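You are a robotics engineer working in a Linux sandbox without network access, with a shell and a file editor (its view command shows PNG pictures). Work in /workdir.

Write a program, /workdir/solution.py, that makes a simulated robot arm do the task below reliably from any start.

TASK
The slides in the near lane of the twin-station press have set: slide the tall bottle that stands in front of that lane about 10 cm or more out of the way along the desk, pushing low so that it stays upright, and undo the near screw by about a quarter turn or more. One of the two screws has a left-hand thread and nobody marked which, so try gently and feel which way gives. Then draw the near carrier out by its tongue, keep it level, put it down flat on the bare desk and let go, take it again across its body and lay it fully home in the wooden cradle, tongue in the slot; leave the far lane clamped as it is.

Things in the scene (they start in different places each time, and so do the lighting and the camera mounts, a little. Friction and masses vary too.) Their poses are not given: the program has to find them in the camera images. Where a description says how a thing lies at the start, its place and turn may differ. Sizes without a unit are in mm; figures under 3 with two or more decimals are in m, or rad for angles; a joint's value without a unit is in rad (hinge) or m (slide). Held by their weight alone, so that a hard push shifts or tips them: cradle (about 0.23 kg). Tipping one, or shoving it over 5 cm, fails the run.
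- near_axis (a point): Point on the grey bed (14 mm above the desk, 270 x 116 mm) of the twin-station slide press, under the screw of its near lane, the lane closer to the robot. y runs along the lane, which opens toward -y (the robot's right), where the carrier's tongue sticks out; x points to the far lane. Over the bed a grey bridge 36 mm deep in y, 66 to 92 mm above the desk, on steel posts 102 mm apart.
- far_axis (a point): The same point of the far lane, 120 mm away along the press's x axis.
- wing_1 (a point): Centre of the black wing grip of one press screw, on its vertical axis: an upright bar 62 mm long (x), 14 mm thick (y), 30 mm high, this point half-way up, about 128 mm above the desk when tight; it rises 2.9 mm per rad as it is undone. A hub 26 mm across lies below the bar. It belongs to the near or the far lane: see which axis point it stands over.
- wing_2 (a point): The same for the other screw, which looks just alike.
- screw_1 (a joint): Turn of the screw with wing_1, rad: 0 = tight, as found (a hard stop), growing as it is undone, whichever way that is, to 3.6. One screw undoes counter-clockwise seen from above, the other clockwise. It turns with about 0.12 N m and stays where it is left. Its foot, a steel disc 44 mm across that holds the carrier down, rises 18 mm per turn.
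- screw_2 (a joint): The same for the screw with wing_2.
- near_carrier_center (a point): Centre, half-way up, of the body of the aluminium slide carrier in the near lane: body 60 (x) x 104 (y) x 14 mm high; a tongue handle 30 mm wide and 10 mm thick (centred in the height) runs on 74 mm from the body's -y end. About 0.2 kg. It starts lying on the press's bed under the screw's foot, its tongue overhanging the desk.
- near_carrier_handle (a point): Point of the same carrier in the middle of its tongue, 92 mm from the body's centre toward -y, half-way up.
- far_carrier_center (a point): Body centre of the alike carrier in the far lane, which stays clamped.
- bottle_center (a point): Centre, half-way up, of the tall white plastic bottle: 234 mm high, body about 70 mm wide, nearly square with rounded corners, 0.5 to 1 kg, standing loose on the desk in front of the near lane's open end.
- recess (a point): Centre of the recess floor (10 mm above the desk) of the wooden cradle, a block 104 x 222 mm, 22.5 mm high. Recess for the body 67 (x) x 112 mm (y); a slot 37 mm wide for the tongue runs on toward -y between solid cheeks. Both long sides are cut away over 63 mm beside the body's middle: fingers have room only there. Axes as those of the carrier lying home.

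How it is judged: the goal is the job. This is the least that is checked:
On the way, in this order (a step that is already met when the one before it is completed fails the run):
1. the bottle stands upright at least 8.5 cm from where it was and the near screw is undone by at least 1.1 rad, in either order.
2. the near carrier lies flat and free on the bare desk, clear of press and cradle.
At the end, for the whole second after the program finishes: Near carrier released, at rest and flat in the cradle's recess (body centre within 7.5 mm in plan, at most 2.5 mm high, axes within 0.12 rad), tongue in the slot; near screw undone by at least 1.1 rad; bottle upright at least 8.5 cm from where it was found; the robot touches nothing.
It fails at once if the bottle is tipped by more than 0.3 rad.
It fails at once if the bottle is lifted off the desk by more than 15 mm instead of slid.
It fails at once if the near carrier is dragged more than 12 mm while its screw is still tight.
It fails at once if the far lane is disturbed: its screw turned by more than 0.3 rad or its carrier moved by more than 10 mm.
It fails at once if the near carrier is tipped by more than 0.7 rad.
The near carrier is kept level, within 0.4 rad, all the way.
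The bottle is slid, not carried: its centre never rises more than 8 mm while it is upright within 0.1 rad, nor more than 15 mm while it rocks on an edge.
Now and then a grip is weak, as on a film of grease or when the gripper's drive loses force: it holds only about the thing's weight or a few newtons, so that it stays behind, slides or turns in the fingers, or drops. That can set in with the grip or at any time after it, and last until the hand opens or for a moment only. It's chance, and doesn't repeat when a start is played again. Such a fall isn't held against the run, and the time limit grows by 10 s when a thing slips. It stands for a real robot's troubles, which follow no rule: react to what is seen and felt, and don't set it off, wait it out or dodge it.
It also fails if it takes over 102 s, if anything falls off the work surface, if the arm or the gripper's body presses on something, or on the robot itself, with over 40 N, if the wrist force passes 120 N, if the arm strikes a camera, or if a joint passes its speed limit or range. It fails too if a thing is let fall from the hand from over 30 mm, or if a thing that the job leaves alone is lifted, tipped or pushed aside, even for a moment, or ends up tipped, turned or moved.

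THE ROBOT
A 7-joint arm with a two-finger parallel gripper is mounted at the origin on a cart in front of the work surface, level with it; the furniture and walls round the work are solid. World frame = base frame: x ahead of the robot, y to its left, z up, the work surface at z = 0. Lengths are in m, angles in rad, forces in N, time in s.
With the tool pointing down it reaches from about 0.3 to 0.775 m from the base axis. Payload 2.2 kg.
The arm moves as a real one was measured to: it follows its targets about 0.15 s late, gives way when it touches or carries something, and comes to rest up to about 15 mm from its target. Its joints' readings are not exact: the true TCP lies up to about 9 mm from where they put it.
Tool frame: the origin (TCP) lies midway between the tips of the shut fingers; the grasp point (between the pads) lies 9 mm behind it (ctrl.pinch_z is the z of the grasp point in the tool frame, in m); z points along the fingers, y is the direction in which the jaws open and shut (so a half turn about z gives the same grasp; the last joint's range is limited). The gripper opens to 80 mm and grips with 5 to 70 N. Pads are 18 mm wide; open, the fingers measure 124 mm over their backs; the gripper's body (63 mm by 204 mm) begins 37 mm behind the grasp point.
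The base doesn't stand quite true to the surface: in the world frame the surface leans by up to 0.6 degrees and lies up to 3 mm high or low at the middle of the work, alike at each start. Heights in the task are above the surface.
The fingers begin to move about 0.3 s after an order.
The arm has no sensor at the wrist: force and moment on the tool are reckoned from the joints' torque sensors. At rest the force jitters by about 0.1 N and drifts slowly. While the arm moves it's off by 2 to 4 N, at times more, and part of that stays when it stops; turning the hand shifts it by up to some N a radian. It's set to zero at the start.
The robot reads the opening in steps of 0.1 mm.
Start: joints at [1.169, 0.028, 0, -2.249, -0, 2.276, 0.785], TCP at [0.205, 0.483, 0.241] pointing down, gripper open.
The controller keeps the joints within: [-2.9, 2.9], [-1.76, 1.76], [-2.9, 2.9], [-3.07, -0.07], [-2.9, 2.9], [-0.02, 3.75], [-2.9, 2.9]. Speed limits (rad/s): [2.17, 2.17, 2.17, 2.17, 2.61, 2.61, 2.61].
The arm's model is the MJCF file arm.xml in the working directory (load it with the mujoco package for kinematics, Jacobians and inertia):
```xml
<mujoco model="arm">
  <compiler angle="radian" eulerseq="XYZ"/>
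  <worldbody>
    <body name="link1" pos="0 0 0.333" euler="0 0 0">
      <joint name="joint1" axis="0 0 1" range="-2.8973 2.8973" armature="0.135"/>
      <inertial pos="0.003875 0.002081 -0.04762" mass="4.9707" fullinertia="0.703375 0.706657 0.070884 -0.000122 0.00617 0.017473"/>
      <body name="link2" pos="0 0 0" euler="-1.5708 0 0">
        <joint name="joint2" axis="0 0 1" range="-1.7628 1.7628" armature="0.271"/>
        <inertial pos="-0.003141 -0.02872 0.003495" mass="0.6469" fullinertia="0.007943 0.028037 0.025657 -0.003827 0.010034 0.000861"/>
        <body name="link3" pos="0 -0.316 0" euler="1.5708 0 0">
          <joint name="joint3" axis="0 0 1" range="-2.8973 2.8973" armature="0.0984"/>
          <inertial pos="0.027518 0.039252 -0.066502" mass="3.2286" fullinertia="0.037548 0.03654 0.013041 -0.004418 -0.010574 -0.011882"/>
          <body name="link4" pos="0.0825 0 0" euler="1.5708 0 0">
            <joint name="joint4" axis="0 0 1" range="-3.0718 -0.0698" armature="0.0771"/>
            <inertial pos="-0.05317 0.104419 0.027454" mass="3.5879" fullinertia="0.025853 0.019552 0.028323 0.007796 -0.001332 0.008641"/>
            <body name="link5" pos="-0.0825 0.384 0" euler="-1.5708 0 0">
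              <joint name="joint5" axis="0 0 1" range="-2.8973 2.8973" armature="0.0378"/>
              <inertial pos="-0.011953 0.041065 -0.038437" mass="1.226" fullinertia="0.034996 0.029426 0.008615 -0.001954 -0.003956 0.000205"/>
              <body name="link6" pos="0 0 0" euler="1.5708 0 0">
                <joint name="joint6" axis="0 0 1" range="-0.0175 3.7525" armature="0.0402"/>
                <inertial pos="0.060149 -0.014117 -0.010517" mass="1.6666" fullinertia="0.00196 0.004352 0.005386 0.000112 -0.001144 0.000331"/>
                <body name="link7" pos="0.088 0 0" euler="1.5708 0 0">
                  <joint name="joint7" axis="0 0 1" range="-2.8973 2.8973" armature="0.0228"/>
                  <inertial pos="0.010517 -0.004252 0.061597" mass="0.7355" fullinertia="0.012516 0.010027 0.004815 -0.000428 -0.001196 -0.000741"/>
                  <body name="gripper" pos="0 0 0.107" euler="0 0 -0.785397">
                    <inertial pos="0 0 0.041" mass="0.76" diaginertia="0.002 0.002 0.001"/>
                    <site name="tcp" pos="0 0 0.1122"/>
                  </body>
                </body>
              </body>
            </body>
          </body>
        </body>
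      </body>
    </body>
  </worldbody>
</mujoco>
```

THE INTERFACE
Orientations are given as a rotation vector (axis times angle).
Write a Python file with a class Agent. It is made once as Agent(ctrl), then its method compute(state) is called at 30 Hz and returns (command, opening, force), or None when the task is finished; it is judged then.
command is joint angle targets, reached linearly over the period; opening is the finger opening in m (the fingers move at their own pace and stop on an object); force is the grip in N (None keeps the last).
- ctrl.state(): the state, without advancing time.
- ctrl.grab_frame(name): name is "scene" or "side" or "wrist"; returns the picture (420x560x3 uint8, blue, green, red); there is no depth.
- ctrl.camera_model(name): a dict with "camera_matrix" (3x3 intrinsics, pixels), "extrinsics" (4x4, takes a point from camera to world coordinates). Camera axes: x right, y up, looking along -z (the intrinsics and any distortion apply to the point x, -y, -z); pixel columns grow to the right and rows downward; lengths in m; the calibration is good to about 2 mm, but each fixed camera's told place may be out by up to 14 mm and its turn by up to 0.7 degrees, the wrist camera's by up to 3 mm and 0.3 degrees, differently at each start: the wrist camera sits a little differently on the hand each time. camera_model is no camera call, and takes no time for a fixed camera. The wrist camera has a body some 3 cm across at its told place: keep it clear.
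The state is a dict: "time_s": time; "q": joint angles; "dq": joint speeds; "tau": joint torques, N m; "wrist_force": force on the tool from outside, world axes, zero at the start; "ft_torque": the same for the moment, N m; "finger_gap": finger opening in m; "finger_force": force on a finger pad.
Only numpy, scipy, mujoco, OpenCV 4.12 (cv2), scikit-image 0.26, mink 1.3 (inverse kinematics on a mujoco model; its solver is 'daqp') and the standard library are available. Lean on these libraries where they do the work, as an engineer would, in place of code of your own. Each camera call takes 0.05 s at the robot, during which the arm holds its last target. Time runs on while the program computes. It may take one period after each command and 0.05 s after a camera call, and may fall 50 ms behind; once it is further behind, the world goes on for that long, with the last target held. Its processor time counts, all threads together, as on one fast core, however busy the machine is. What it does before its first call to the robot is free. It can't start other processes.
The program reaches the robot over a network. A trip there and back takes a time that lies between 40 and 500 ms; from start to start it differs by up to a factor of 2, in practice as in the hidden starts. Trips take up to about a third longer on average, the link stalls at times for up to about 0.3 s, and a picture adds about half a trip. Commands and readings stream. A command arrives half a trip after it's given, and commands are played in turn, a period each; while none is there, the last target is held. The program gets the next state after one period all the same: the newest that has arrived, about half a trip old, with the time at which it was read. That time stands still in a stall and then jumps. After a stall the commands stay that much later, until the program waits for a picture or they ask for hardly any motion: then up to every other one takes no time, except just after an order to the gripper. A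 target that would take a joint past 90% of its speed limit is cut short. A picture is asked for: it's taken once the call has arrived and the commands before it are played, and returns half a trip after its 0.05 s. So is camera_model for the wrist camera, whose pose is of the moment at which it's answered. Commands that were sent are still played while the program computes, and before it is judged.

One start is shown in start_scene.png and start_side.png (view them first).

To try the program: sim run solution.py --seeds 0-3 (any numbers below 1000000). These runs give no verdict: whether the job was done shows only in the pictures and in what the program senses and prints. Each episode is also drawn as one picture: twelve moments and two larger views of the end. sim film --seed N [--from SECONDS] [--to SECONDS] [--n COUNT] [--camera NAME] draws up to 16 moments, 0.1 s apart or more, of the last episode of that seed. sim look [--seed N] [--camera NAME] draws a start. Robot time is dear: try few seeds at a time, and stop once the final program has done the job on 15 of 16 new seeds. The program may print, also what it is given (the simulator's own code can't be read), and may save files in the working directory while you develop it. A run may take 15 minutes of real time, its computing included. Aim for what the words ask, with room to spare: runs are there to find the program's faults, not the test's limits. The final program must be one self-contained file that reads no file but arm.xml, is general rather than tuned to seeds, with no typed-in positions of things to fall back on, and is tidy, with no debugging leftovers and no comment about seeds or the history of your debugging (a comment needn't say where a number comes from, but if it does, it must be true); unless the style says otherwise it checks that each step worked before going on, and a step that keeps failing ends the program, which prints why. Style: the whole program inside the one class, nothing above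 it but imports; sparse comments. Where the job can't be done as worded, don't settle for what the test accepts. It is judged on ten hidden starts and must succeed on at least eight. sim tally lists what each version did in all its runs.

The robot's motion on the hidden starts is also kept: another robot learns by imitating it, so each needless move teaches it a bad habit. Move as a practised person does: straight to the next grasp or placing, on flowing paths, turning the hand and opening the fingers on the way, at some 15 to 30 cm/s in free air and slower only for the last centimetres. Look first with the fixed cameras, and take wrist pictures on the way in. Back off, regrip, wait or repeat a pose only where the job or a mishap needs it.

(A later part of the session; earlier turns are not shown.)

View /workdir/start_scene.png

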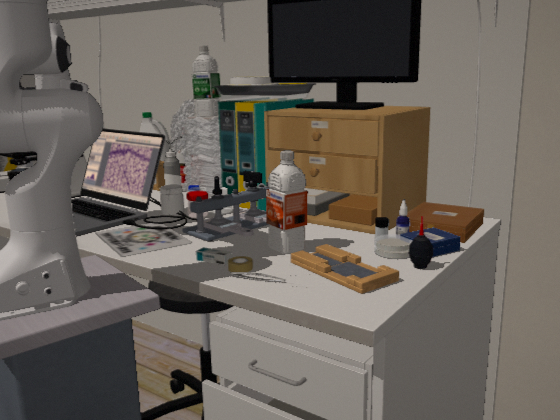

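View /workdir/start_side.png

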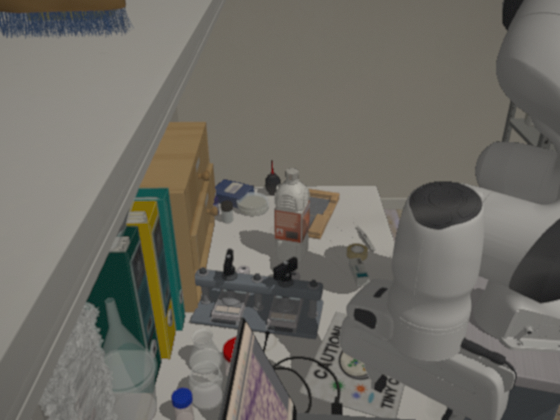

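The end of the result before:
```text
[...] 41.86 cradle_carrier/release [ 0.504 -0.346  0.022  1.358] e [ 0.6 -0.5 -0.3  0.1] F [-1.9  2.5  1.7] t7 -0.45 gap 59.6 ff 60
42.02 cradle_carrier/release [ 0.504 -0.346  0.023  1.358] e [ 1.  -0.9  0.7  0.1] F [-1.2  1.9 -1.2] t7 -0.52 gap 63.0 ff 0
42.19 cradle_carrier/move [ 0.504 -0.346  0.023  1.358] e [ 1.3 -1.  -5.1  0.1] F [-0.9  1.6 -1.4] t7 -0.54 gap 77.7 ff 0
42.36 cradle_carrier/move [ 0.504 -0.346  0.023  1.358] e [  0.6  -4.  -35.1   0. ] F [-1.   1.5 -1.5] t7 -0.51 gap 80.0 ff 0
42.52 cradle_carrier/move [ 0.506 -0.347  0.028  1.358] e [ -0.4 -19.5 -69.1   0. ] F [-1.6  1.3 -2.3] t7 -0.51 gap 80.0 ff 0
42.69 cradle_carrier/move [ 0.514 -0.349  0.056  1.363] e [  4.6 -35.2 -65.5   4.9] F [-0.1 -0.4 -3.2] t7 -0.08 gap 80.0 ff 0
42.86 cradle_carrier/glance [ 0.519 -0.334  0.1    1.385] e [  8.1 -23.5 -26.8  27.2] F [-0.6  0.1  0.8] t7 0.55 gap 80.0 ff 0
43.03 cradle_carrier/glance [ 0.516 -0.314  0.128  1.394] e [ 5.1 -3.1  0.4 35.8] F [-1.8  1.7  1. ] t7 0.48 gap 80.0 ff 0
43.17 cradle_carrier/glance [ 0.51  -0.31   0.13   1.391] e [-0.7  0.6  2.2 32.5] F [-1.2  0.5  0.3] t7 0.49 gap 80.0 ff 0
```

View /workdir/pics/a.png

View /workdir/pics/film_14_0.png

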